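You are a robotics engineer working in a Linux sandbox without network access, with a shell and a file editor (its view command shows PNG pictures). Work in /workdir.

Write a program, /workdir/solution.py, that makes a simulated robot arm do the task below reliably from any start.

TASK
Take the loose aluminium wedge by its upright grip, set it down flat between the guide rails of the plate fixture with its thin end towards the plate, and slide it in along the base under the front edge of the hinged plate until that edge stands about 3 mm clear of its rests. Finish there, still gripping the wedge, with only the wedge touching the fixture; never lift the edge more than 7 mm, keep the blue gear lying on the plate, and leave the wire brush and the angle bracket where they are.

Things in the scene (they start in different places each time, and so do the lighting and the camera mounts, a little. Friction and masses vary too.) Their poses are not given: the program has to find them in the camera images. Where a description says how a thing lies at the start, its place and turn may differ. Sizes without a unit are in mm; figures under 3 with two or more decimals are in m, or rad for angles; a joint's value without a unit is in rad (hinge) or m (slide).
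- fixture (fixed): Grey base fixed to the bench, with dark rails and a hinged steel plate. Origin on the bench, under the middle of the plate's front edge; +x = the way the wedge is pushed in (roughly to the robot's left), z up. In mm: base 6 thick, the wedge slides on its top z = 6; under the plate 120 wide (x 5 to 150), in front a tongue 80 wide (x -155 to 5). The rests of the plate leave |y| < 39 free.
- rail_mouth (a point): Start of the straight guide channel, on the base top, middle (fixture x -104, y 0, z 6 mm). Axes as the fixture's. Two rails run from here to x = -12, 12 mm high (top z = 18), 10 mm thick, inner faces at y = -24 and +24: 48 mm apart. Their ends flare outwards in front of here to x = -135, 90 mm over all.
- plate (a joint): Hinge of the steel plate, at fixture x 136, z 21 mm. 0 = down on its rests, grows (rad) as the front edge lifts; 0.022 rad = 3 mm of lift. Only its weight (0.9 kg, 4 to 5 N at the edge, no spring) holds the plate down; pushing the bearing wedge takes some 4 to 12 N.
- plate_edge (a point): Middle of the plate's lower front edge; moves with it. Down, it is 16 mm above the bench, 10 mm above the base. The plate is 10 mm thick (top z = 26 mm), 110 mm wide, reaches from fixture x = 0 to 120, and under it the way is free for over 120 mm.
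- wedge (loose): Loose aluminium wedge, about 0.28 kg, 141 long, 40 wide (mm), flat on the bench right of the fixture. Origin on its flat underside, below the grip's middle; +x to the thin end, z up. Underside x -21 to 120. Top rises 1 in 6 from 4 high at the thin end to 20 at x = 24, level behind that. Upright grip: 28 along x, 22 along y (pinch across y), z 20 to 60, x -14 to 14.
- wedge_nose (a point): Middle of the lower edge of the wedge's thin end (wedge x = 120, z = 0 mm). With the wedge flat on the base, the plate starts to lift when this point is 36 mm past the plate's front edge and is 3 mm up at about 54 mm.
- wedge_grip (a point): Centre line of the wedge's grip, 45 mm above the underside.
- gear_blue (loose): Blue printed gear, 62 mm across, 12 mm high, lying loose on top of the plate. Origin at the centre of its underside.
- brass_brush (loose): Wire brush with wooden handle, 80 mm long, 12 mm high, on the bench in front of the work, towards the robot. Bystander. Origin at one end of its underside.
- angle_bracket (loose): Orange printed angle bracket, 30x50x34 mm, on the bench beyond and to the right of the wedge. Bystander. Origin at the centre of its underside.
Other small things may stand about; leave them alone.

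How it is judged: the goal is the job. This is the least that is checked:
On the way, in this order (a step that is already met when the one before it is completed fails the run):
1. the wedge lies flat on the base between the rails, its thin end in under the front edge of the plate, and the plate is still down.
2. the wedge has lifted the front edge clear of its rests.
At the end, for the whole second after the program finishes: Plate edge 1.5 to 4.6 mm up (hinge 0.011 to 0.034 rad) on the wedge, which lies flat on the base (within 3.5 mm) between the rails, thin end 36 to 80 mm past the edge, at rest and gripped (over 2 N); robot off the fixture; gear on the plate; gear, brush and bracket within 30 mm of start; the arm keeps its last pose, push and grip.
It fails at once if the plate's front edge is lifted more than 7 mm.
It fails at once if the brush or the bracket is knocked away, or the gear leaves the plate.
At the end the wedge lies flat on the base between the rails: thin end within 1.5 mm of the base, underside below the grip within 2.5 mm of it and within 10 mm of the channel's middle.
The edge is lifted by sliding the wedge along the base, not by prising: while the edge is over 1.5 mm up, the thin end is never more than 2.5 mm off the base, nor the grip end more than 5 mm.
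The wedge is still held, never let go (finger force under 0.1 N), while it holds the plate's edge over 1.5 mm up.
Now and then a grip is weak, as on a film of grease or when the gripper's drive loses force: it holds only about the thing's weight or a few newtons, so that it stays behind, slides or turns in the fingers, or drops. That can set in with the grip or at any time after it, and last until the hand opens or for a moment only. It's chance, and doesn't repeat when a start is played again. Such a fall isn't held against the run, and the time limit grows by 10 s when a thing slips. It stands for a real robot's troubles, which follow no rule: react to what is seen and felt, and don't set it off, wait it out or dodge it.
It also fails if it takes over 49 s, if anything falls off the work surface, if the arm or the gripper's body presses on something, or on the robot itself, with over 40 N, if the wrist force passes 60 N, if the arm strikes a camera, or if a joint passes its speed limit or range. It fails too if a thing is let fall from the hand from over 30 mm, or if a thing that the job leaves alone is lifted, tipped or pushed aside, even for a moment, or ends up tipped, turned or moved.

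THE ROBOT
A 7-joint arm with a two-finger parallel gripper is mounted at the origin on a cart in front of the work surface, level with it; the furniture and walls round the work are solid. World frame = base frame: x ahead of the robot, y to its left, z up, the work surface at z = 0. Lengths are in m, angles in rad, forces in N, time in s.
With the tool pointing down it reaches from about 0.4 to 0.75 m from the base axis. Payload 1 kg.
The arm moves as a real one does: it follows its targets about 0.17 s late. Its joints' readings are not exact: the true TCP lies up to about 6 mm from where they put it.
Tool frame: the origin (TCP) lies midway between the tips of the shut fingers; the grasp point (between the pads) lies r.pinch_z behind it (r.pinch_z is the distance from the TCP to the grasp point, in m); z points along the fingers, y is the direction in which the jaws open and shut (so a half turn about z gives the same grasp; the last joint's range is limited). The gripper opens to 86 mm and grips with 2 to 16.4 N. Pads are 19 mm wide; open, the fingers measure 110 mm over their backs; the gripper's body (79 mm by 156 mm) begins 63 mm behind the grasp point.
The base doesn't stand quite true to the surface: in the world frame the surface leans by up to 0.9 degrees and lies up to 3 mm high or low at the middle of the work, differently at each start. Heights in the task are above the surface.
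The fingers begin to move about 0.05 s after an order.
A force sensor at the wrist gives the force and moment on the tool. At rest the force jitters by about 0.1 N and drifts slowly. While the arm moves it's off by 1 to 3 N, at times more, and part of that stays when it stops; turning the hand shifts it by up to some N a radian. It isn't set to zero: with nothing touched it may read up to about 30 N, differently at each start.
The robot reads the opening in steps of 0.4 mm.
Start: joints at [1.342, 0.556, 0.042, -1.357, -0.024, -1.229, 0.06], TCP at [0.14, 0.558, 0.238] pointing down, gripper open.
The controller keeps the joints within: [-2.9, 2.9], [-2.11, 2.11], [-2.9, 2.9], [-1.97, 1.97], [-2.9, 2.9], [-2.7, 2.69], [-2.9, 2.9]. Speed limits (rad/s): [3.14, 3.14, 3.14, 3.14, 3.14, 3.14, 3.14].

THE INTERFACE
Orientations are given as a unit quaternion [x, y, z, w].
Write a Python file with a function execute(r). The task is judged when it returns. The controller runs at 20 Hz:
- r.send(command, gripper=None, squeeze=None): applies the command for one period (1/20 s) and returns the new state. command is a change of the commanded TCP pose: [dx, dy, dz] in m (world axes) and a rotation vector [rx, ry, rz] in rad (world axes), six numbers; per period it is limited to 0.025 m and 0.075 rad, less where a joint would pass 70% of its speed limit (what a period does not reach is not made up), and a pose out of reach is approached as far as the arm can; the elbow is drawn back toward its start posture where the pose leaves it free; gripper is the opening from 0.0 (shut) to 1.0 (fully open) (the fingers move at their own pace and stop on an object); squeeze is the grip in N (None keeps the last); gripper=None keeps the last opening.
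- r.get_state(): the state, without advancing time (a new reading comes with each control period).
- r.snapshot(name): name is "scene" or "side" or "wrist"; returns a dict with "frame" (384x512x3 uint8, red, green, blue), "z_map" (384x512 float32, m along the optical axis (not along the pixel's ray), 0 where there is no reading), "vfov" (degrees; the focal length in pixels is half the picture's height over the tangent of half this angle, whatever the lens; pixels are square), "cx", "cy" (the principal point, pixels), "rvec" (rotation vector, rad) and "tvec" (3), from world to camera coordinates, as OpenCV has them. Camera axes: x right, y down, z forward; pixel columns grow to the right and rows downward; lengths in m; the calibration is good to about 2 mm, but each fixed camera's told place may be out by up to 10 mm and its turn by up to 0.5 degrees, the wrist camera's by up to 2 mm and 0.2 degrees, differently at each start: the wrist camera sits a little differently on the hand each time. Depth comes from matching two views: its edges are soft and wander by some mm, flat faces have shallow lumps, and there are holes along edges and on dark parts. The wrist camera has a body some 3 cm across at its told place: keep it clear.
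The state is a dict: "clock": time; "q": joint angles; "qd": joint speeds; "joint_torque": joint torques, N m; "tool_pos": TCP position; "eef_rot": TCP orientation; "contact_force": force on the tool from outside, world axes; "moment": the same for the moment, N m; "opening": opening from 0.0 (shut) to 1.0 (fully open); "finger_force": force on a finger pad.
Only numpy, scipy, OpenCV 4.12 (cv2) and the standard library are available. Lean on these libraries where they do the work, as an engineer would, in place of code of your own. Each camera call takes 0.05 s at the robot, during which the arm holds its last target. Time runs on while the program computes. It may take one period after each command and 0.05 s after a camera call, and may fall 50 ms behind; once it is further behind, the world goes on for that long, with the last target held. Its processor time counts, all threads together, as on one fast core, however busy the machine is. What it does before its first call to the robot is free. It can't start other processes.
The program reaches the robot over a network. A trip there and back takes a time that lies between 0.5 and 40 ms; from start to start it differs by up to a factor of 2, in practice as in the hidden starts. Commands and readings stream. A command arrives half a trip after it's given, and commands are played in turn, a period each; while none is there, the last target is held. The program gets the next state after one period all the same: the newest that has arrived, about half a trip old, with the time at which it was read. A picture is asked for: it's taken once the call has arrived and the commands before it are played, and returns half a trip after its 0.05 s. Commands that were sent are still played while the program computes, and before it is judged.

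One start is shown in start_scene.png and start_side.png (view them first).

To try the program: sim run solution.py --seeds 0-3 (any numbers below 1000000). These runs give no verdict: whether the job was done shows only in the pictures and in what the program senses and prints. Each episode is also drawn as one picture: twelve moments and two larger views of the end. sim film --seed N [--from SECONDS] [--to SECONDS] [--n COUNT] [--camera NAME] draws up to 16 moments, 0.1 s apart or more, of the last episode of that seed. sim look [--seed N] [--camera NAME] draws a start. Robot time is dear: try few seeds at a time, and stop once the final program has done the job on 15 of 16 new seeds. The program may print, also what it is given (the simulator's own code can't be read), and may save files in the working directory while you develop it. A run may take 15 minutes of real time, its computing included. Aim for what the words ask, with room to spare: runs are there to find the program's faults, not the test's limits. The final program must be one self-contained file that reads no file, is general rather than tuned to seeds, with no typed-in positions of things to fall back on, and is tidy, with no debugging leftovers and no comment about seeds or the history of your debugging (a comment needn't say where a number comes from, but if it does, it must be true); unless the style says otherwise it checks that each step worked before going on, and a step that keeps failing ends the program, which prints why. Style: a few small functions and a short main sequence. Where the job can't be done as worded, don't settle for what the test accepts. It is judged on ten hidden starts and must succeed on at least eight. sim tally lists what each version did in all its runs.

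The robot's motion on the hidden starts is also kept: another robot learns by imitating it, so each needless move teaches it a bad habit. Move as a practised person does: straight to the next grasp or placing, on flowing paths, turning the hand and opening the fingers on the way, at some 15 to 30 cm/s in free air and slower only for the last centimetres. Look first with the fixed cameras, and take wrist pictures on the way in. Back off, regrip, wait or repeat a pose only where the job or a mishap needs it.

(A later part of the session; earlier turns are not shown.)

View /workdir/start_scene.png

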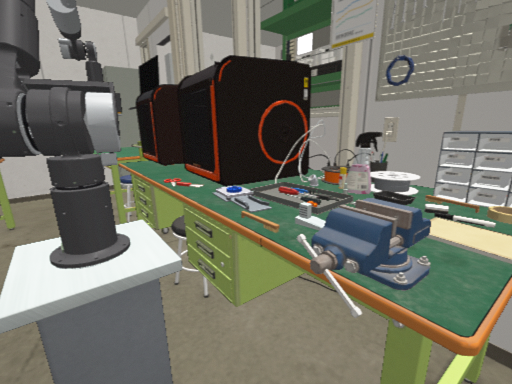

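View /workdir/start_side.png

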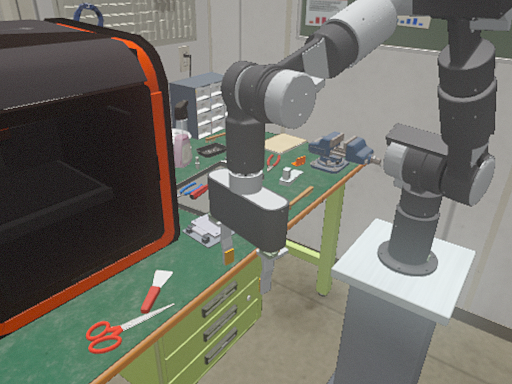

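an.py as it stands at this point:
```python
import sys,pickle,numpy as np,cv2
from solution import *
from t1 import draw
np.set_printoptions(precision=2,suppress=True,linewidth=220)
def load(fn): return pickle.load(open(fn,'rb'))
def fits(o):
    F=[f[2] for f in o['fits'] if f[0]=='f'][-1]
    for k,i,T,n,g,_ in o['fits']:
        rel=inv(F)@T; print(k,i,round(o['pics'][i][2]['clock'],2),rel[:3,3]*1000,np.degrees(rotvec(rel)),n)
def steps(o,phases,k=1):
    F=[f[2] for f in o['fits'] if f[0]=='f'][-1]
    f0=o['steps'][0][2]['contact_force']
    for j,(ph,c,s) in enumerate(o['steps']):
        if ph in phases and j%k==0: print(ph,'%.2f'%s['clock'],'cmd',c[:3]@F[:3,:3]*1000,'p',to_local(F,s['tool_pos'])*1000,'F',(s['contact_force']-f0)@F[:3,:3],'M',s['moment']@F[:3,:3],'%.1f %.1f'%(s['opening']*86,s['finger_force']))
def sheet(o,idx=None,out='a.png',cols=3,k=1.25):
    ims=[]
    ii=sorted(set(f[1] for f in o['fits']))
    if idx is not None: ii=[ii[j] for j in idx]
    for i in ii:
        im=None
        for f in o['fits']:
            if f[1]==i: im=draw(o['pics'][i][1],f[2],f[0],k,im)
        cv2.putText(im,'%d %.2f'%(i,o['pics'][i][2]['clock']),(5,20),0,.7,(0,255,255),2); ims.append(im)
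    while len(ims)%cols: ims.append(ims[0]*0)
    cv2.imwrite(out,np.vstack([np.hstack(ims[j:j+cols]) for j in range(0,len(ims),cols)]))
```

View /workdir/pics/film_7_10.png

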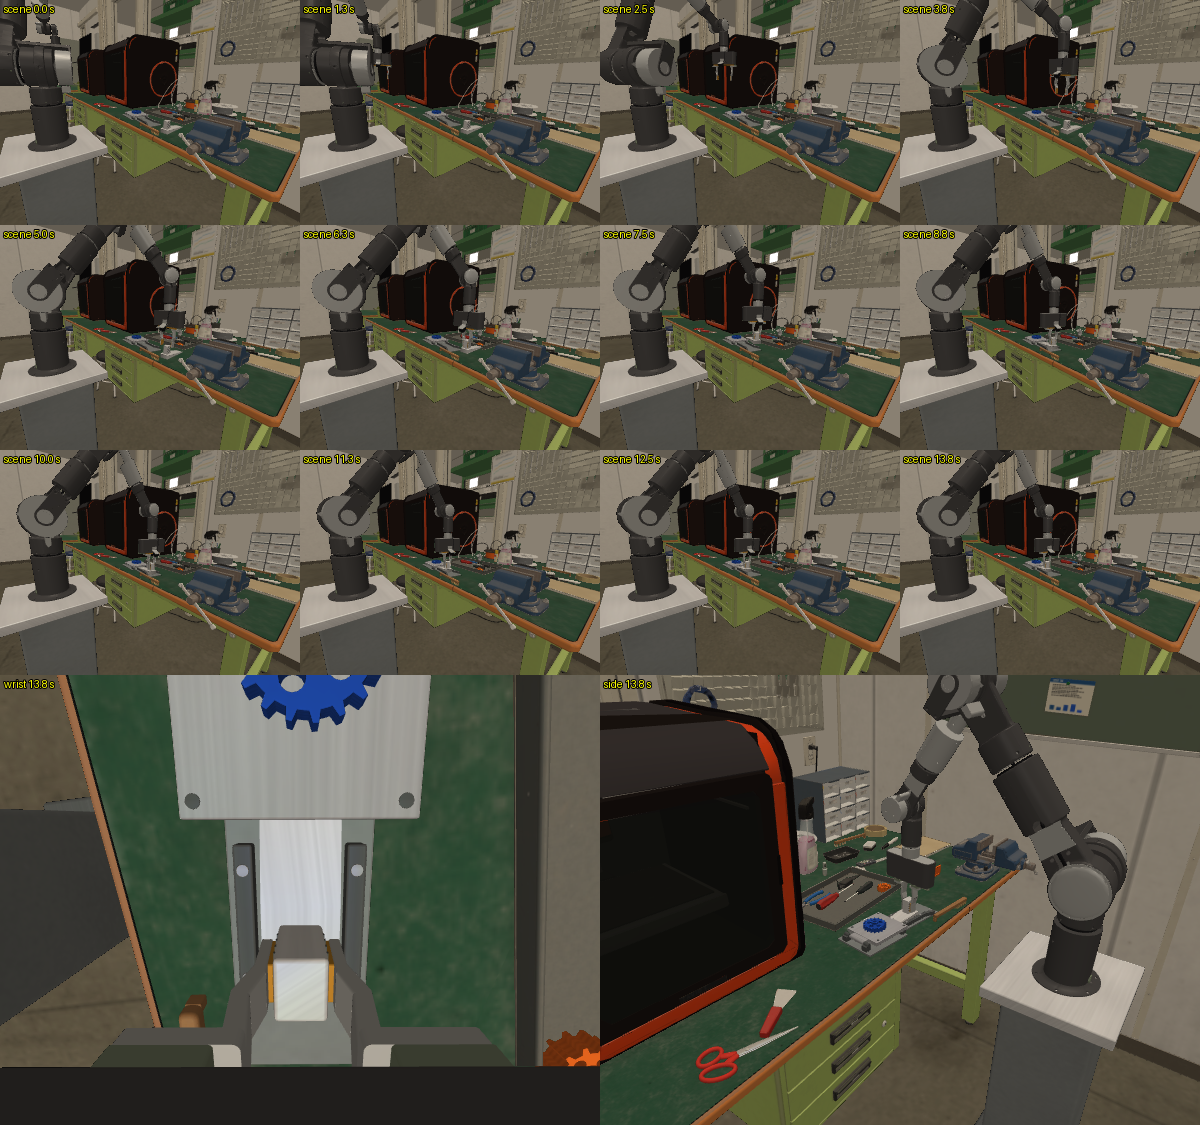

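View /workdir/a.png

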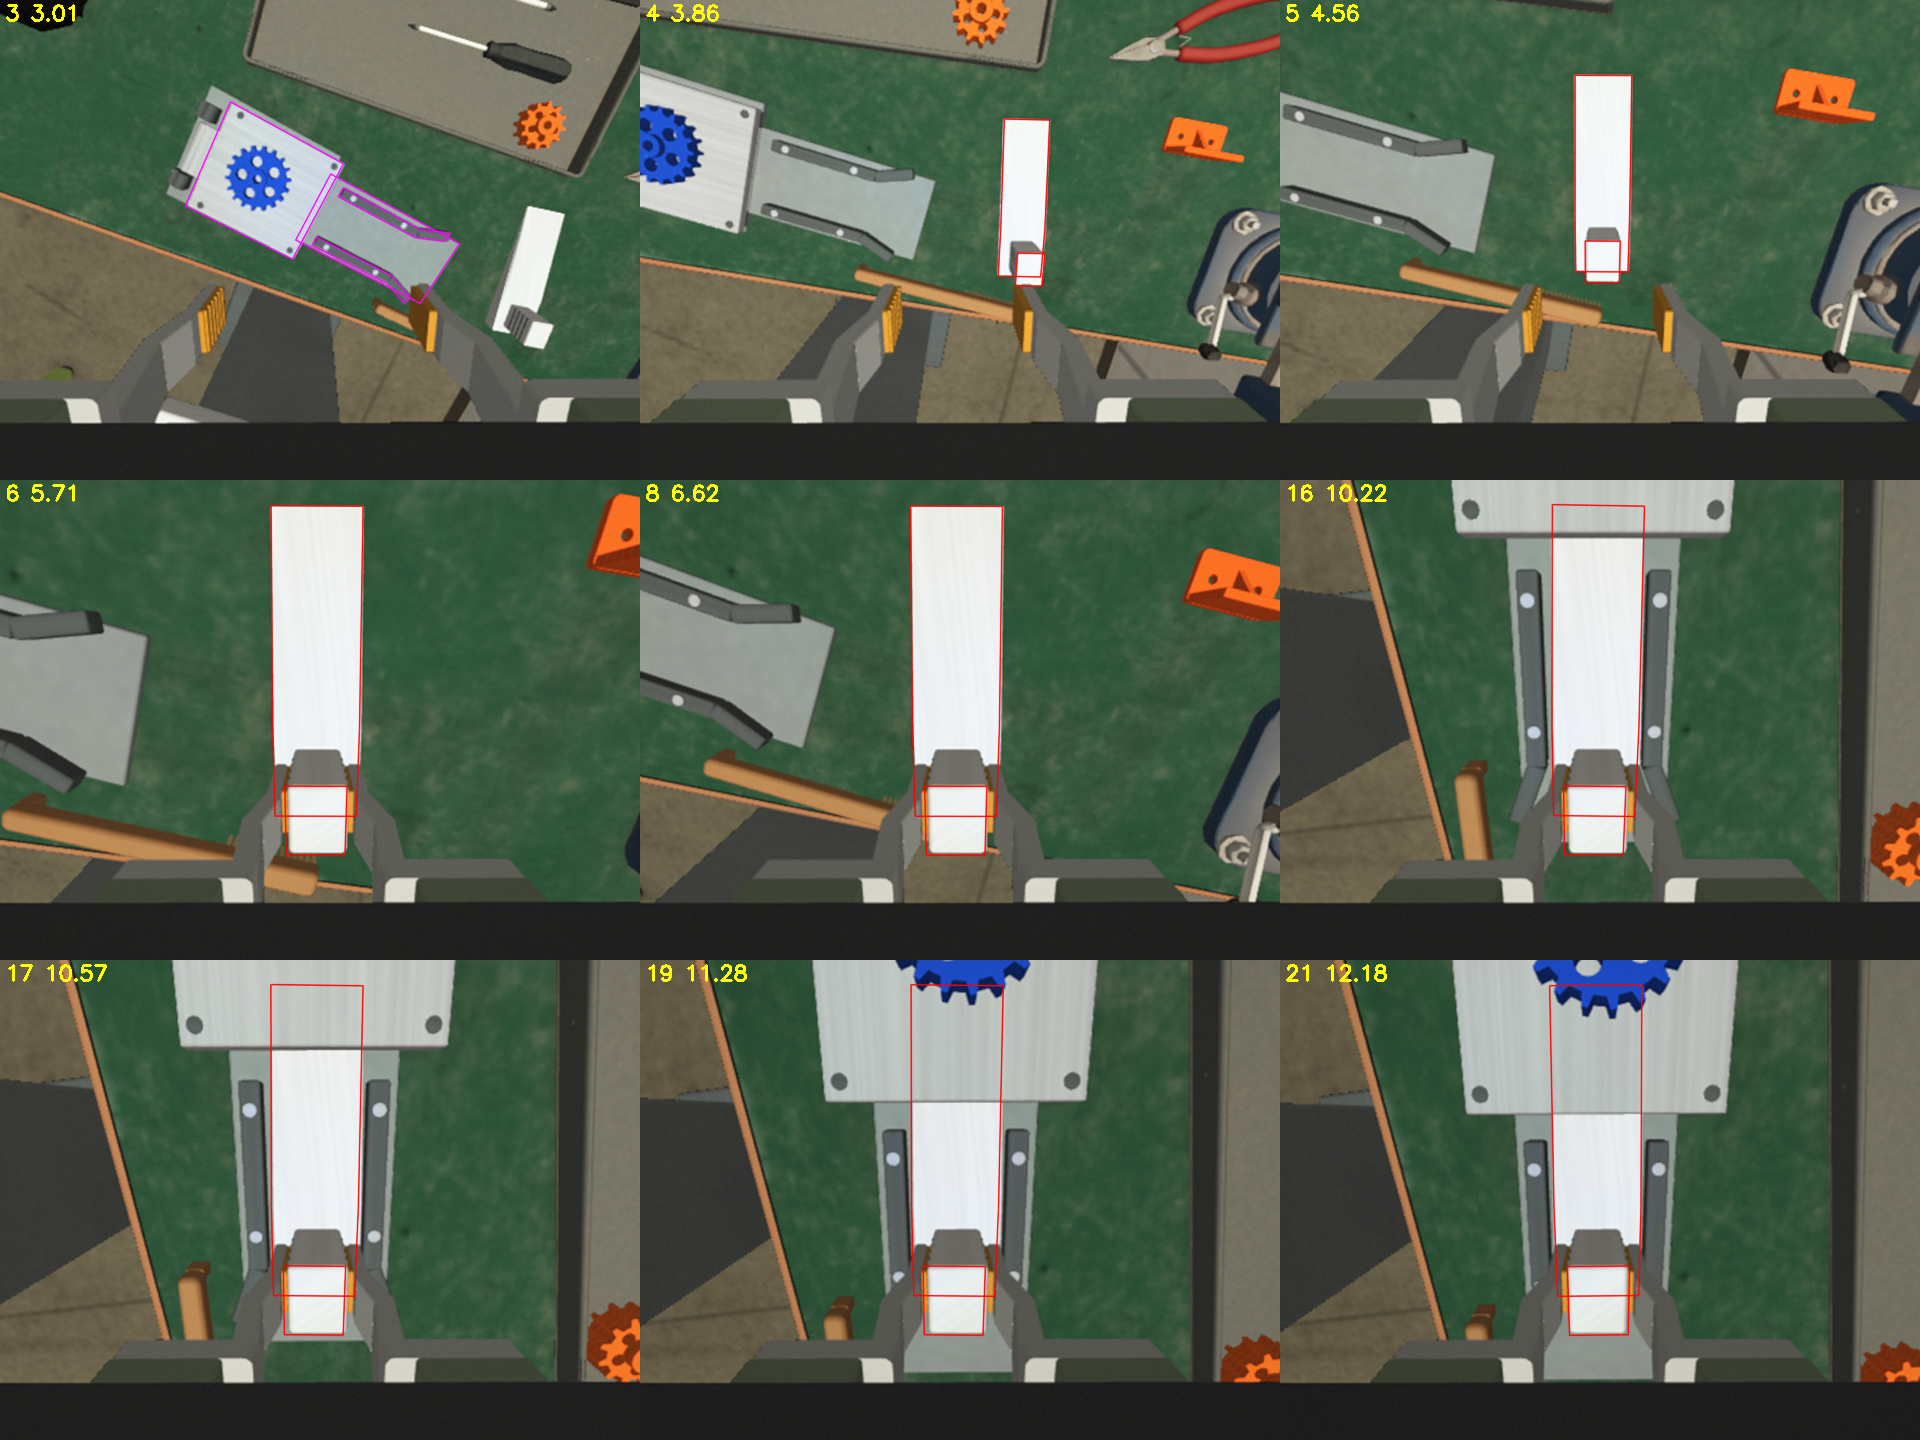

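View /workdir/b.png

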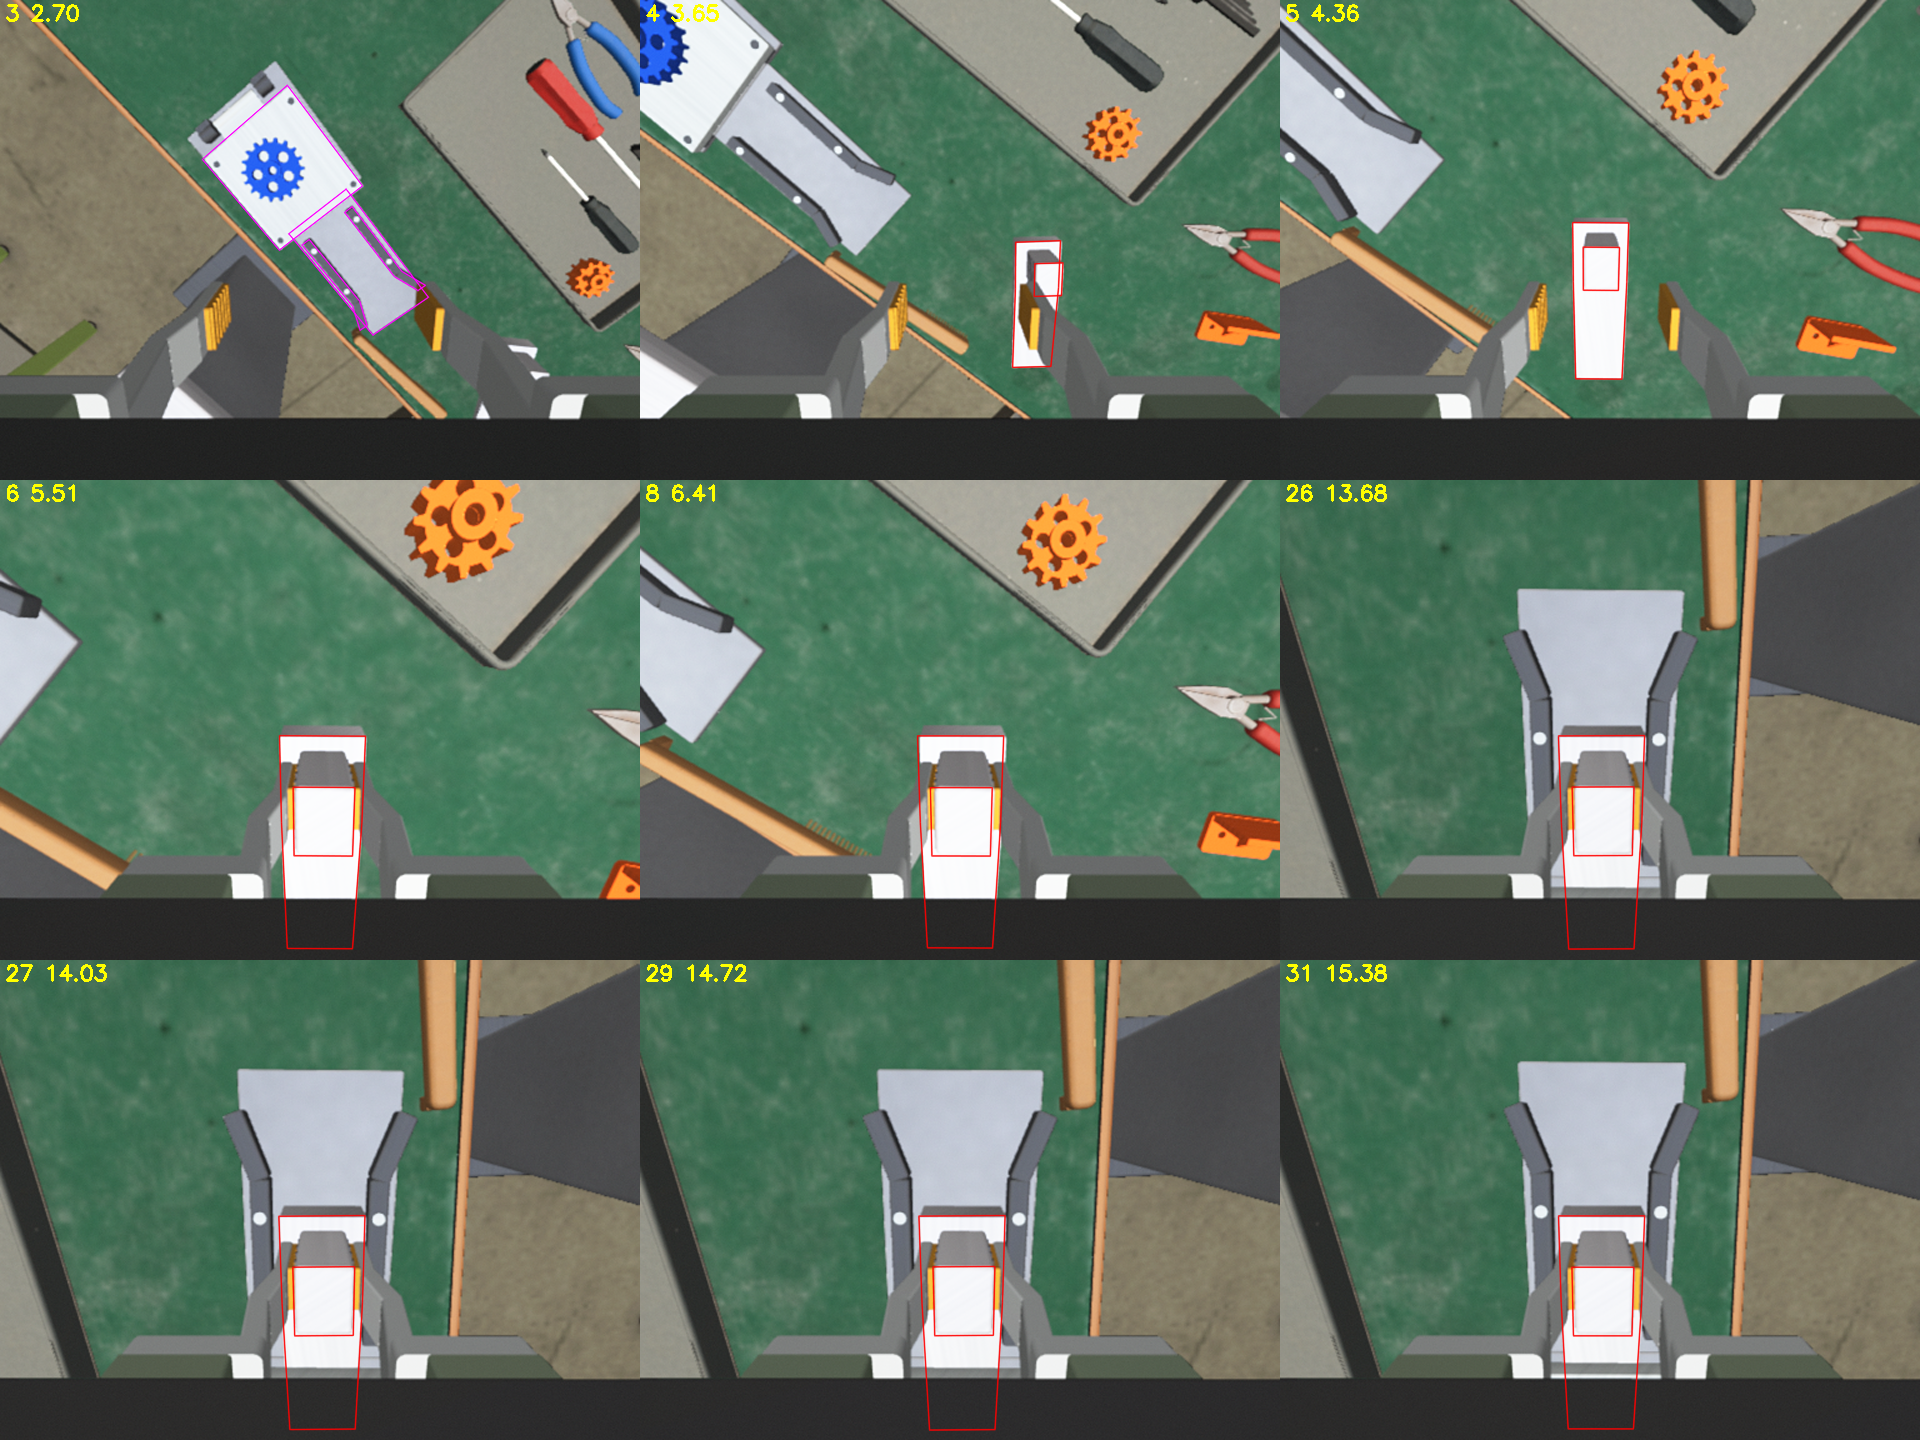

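```bash
cd /workdir; cat >> an.py <<'E'
def track(fns,out='a.png'):
    import matplotlib; matplotlib.use('Agg'); import matplotlib.pyplot as P
    fig,ax=P.subplots(4,len(fns),figsize=(9*len(fns),13),squeeze=False)
    for j,fn in enumerate(fns):
        o=load(fn); S=o['steps']; t=np.array([s[2]['clock'] for s in S]); p=np.array([s[2]['tool_pos'] for s in S])
        c=np.cumsum([s[1][:3] for s in S],0)+(.14,.558,.238)
        pol=lambda p:np.c_[np.hypot(p[:,0],p[:,1]),np.arctan2(p[:,1],p[:,0])*.45,p[:,2]]*1000
        e=pol(p)-np.array([np.interp(t-.17,t,x) for x in pol(c).T]).T
        ax[0,j].plot(t,e);ax[0,j].legend(['r','az','z']);ax[0,j].set_ylim(-10,10)
        ax[1,j].plot(t[1:],np.diff(pol(p),axis=0)/np.diff(t)[:,None]);ax[1,j].plot(t[1:],np.linalg.norm(np.diff(p,axis=0),axis=1)/np.diff(t)*1000,'k')
        ax[2,j].plot(t,np.array([s[2]['qd'] for s in S]));ax[2,j].legend(list('1234567'))
        ax[3,j].plot(t,np.array([s[2]['contact_force'] for s in S])-S[0][2]['contact_force'])
        for a in ax[:,j]:
            a.grid()
            for i in range(1,len(S)):
                if S[i][0]!=S[i-1][0]: a.axvline(t[i],color='k',lw=.5)
    P.tight_layout();P.savefig(out,dpi=90)
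E
python3 -c "
from an import *
import glob
track(sorted(glob.glob('d/run*')))"
```

View /workdir/a.png

```text
Traceback (most recent call last):
  File "<string>", line 4, in <module>
    track(sorted(glob.glob('d/run*')))
    ~~~~~^^^^^^^^^^^^^^^^^^^^^^^^^^^^^
  File "/workdir/an.py", line 27, in track
    import matplotlib; matplotlib.use('Agg'); import matplotlib.pyplot as P
    ^^^^^^^^^^^^^^^^^
ModuleNotFoundError: No module named 'matplotlib'
```

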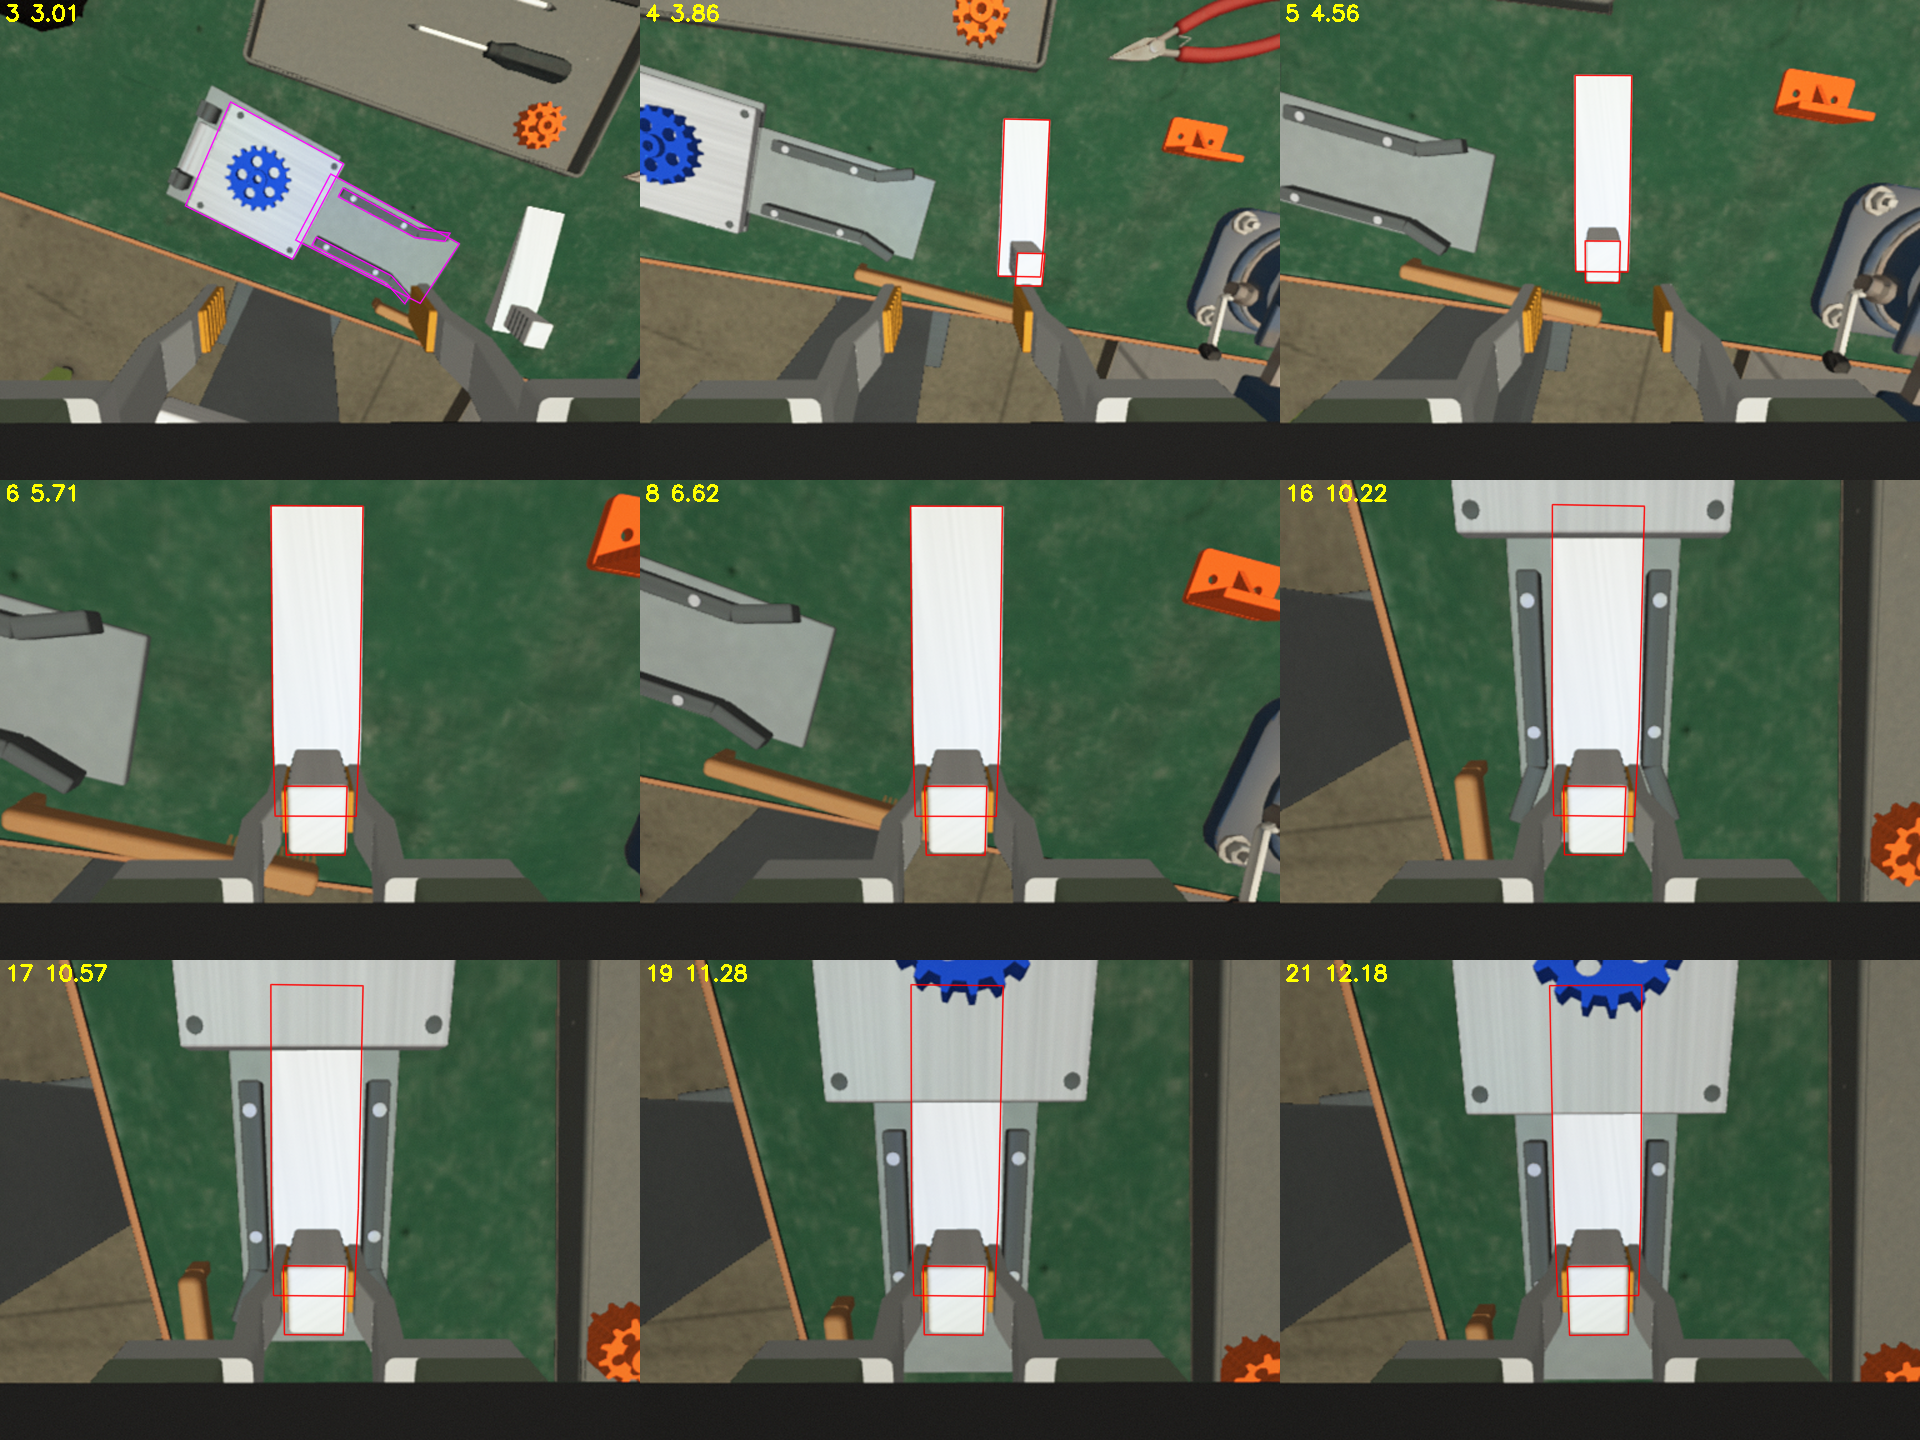

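```bash
cd /workdir; cat >> an.py <<'E'
COL=[(0,0,255),(0,160,0),(255,0,0),(0,0,0),(200,0,200),(0,160,200),(160,160,0)]
def plot(t,Y,lim,marks,title,W=950,H=300):
    im=np.full((H,W,3),255,'u1'); X=lambda x:(np.asarray(x)/t[-1]*(W-1)); V=lambda y:(H/2-np.asarray(y)/lim*H/2)
    for k in np.linspace(-lim,lim,11): cv2.line(im,(0,int(V(k))),(W,int(V(k))),(220,)*3); cv2.putText(im,'%.3g'%k,(0,int(V(k))),0,.4,(0,0,0))
    for k in range(int(t[-1])+1): cv2.putText(im,str(k),(int(X(k)),H-3),0,.4,(0,0,0))
    for m in marks: cv2.line(im,(int(X(m)),0),(int(X(m)),H),(150,)*3)
    for y,c in zip(Y.T,COL): cv2.polylines(im,[np.int32(np.c_[X(t),V(y)])],False,c,1,cv2.LINE_AA)
    cv2.putText(im,title,(60,15),0,.5,(0,0,0)); return im
def track(fns,out='a.png'):
    cols=[]
    for j,fn in enumerate(fns):
        o=load(fn); S=o['steps']; t=np.array([s[2]['clock'] for s in S]); p=np.array([s[2]['tool_pos'] for s in S])
        c=np.cumsum([s[1][:3] for s in S],0)+(.14,.558,.238)
        pol=lambda p:np.c_[np.hypot(p[:,0],p[:,1]),np.arctan2(p[:,1],p[:,0])*.45,p[:,2]]*1000
        e=pol(p)-np.array([np.interp(t-.15,t,x) for x in pol(c).T]).T
        m=[t[i] for i in range(1,len(S)) if S[i][0]!=S[i-1][0]]
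        cols.append(np.vstack([plot(t,e,10,m,'err r az z'),plot(t[1:],np.c_[np.diff(pol(p),axis=0),np.linalg.norm(np.diff(p,axis=0),axis=1)*1000]/np.diff(t)[:,None],400,m,'vel'),
          plot(t,np.array([s[2]['qd'] for s in S]),.25,m,'qd'),plot(t,np.array([s[2]['contact_force'] for s in S])-S[0][2]['contact_force'],15,m,'F')]))
    cv2.imwrite(out,np.hstack(cols))
E
python3 -c "
from an import *
import glob
track(sorted(glob.glob('d/run*')))"
```

View /workdir/a.png

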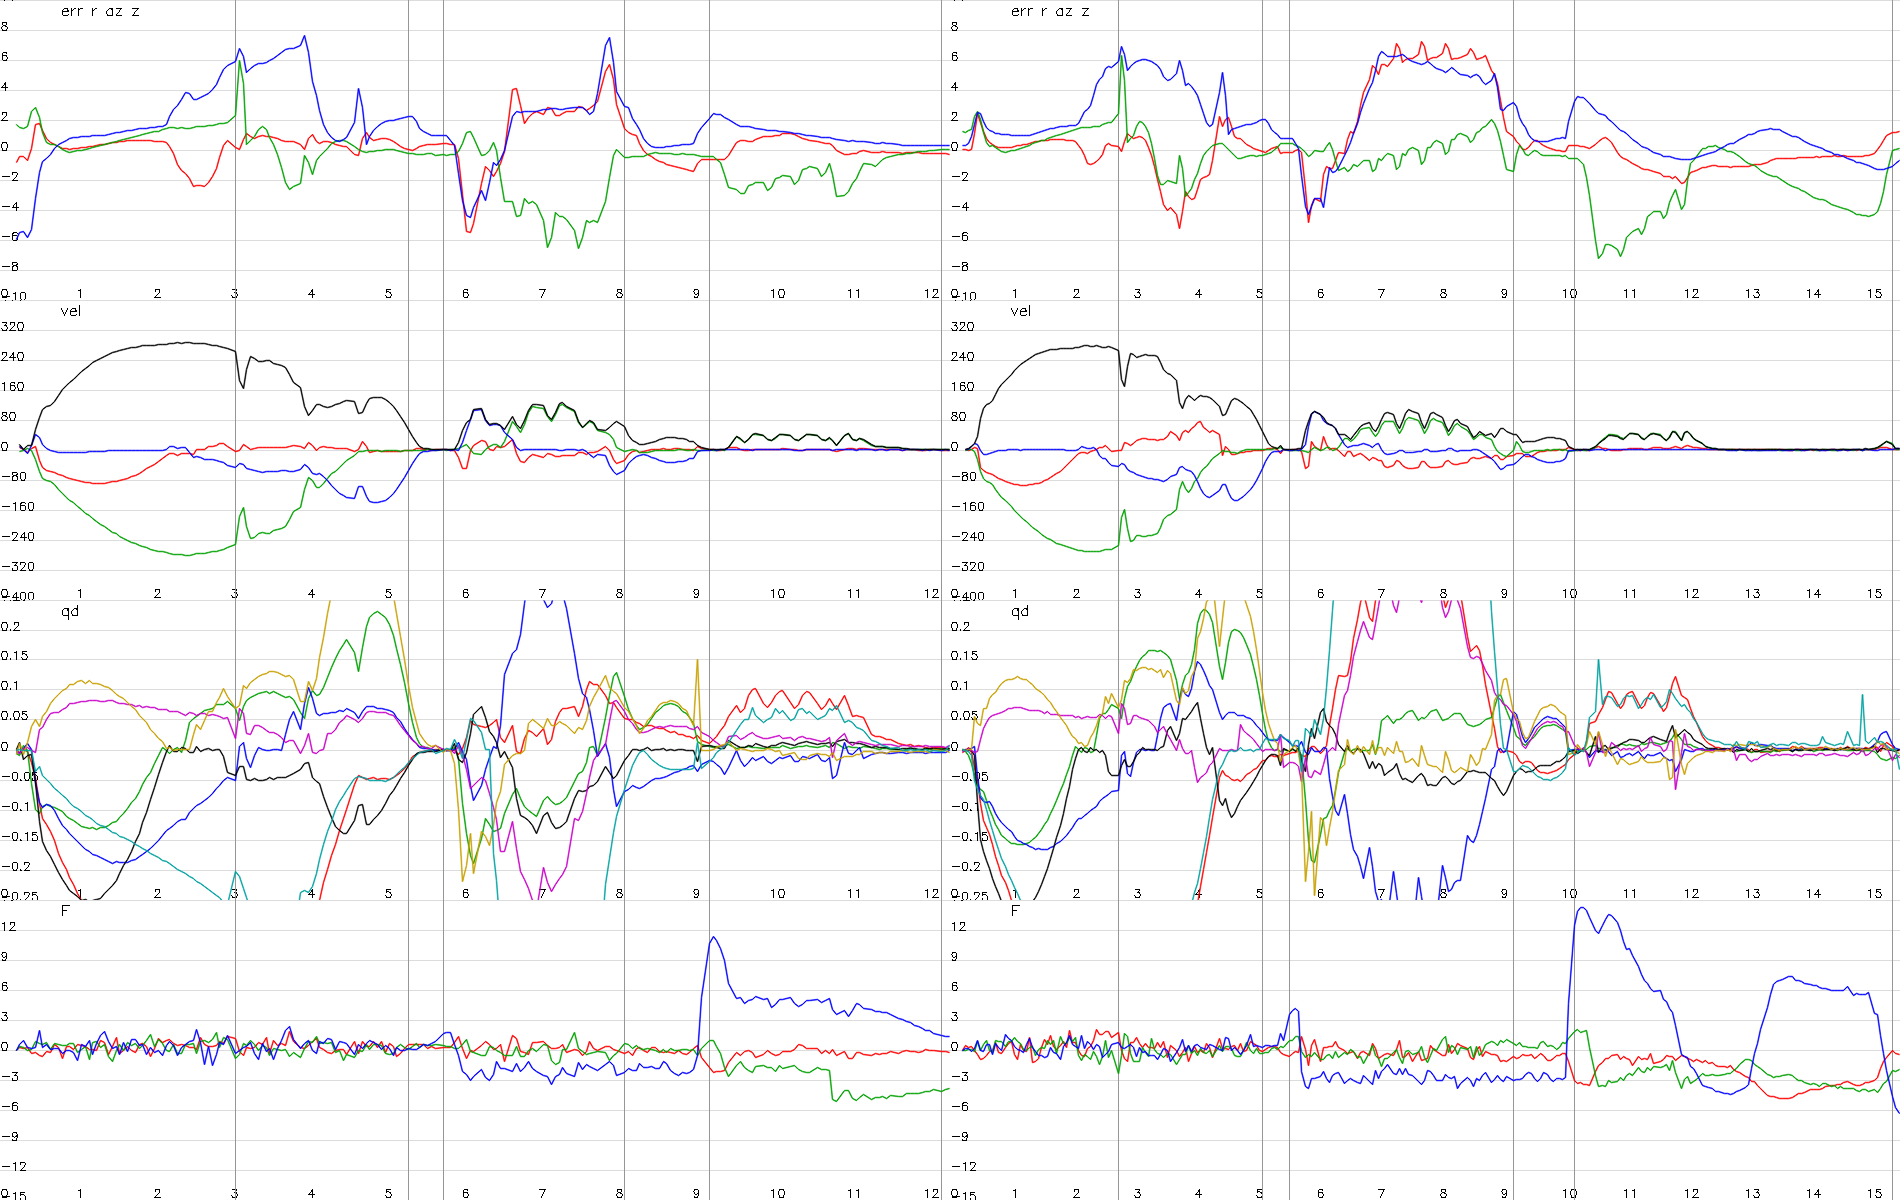

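```bash
cd /workdir; python3 -c "
from an import *
import glob
for fn in sorted(glob.glob('d/run*')):
    o=load(fn); q=np.array([s[2]['q'] for s in o['steps']]); p=np.array([s[2]['tool_pos'] for s in o['steps']]); print(q.min(0),q.max(0),p[q[:,3].argmin()]*1000)
    F=[f[2] for f in o['fits'] if f[0]=='f'][-1]
    for sh in [o['pics'][i][1] for i in (13,18,19,-1)]+[o['end']['wrist']]:
        v=View(sh); P=to_local(F,v.points[v.valid&v.grey])/MM; P=P[box(P,(5,30),(-45,45),(22,36))<0]; print(len(P),np.median((P[:,2]-26)/(1-P[:,0]/136)) if len(P) else '')
    print([np.round((inv(pose(s['tool_pos'],__import__('scipy').spatial.transform.Rotation.from_quat(s['eef_rot']).as_rotvec()))@View(w).camera)[:3,3]*1000,1) for n,w,s in (o['pics'][2],o['pics'][6],o['pics'][-1])])
    v=View(o['pics'][1][1]); P=v.points[v.valid]; P=P[box(P,(.3,.6),(-.5,-.25),(0,.3))<0]
    for z in(.04,.07,.09,.1,.11,.12): Q=P[P[:,2]>z]; print(z,np.percentile(Q[:,1],99)*1000 if len(Q) else None, np.percentile(Q[:,0],[1,99])*1000 if len(Q) else None)
"
```

```text
[-0.23  0.4  -0.3  -1.94 -0.02 -1.23 -1.59] [ 1.34  0.74  0.04 -1.36  0.23 -0.55  0.06] [448.86 -68.41  52.27]
0 
9814 -0.1140295400233326
9362 1.8748415800235416
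9176 2.715821166874914
9162 2.741985668422826
[array([  66.3,   -0.5, -144.2]), array([  66.4,   -0.8, -143.7]), array([  66.4,   -0.8, -143.7])]
0.04 -363.0209 [301.77 532.04]
0.07 -364.78058 [301.82 524.27]
0.09 -365.42233 [338.44 501.14]
0.1 -335.09384 [346.4  481.44]
0.11 -295.10373 [351.06 490.83]
0.12 -254.21101 [443.22 527.91]
[-0.17  0.37 -0.64 -1.84 -0.02 -1.23 -1.09] [ 1.34  0.86  0.04 -1.36  0.74 -0.64  1.23] [431.79   9.91  34.05]
0 
0 
0 
0 
0 
[array([  66.4,   -0.7, -143.7]), array([  66.4,   -0.8, -143.7]), array([  67.2,   -0.8, -143.8])]
0.04 -370.13843 [302.68 511.08]
0.07 -371.90106 [302.15 507.75]
0.09 -371.63275 [306.18 484.51]
0.1 -372.77377 [319.76 480.3 ]
0.11 -372.98953 [320.61 503.12]
0.12 -378.84573 [325.77 539.32]
```

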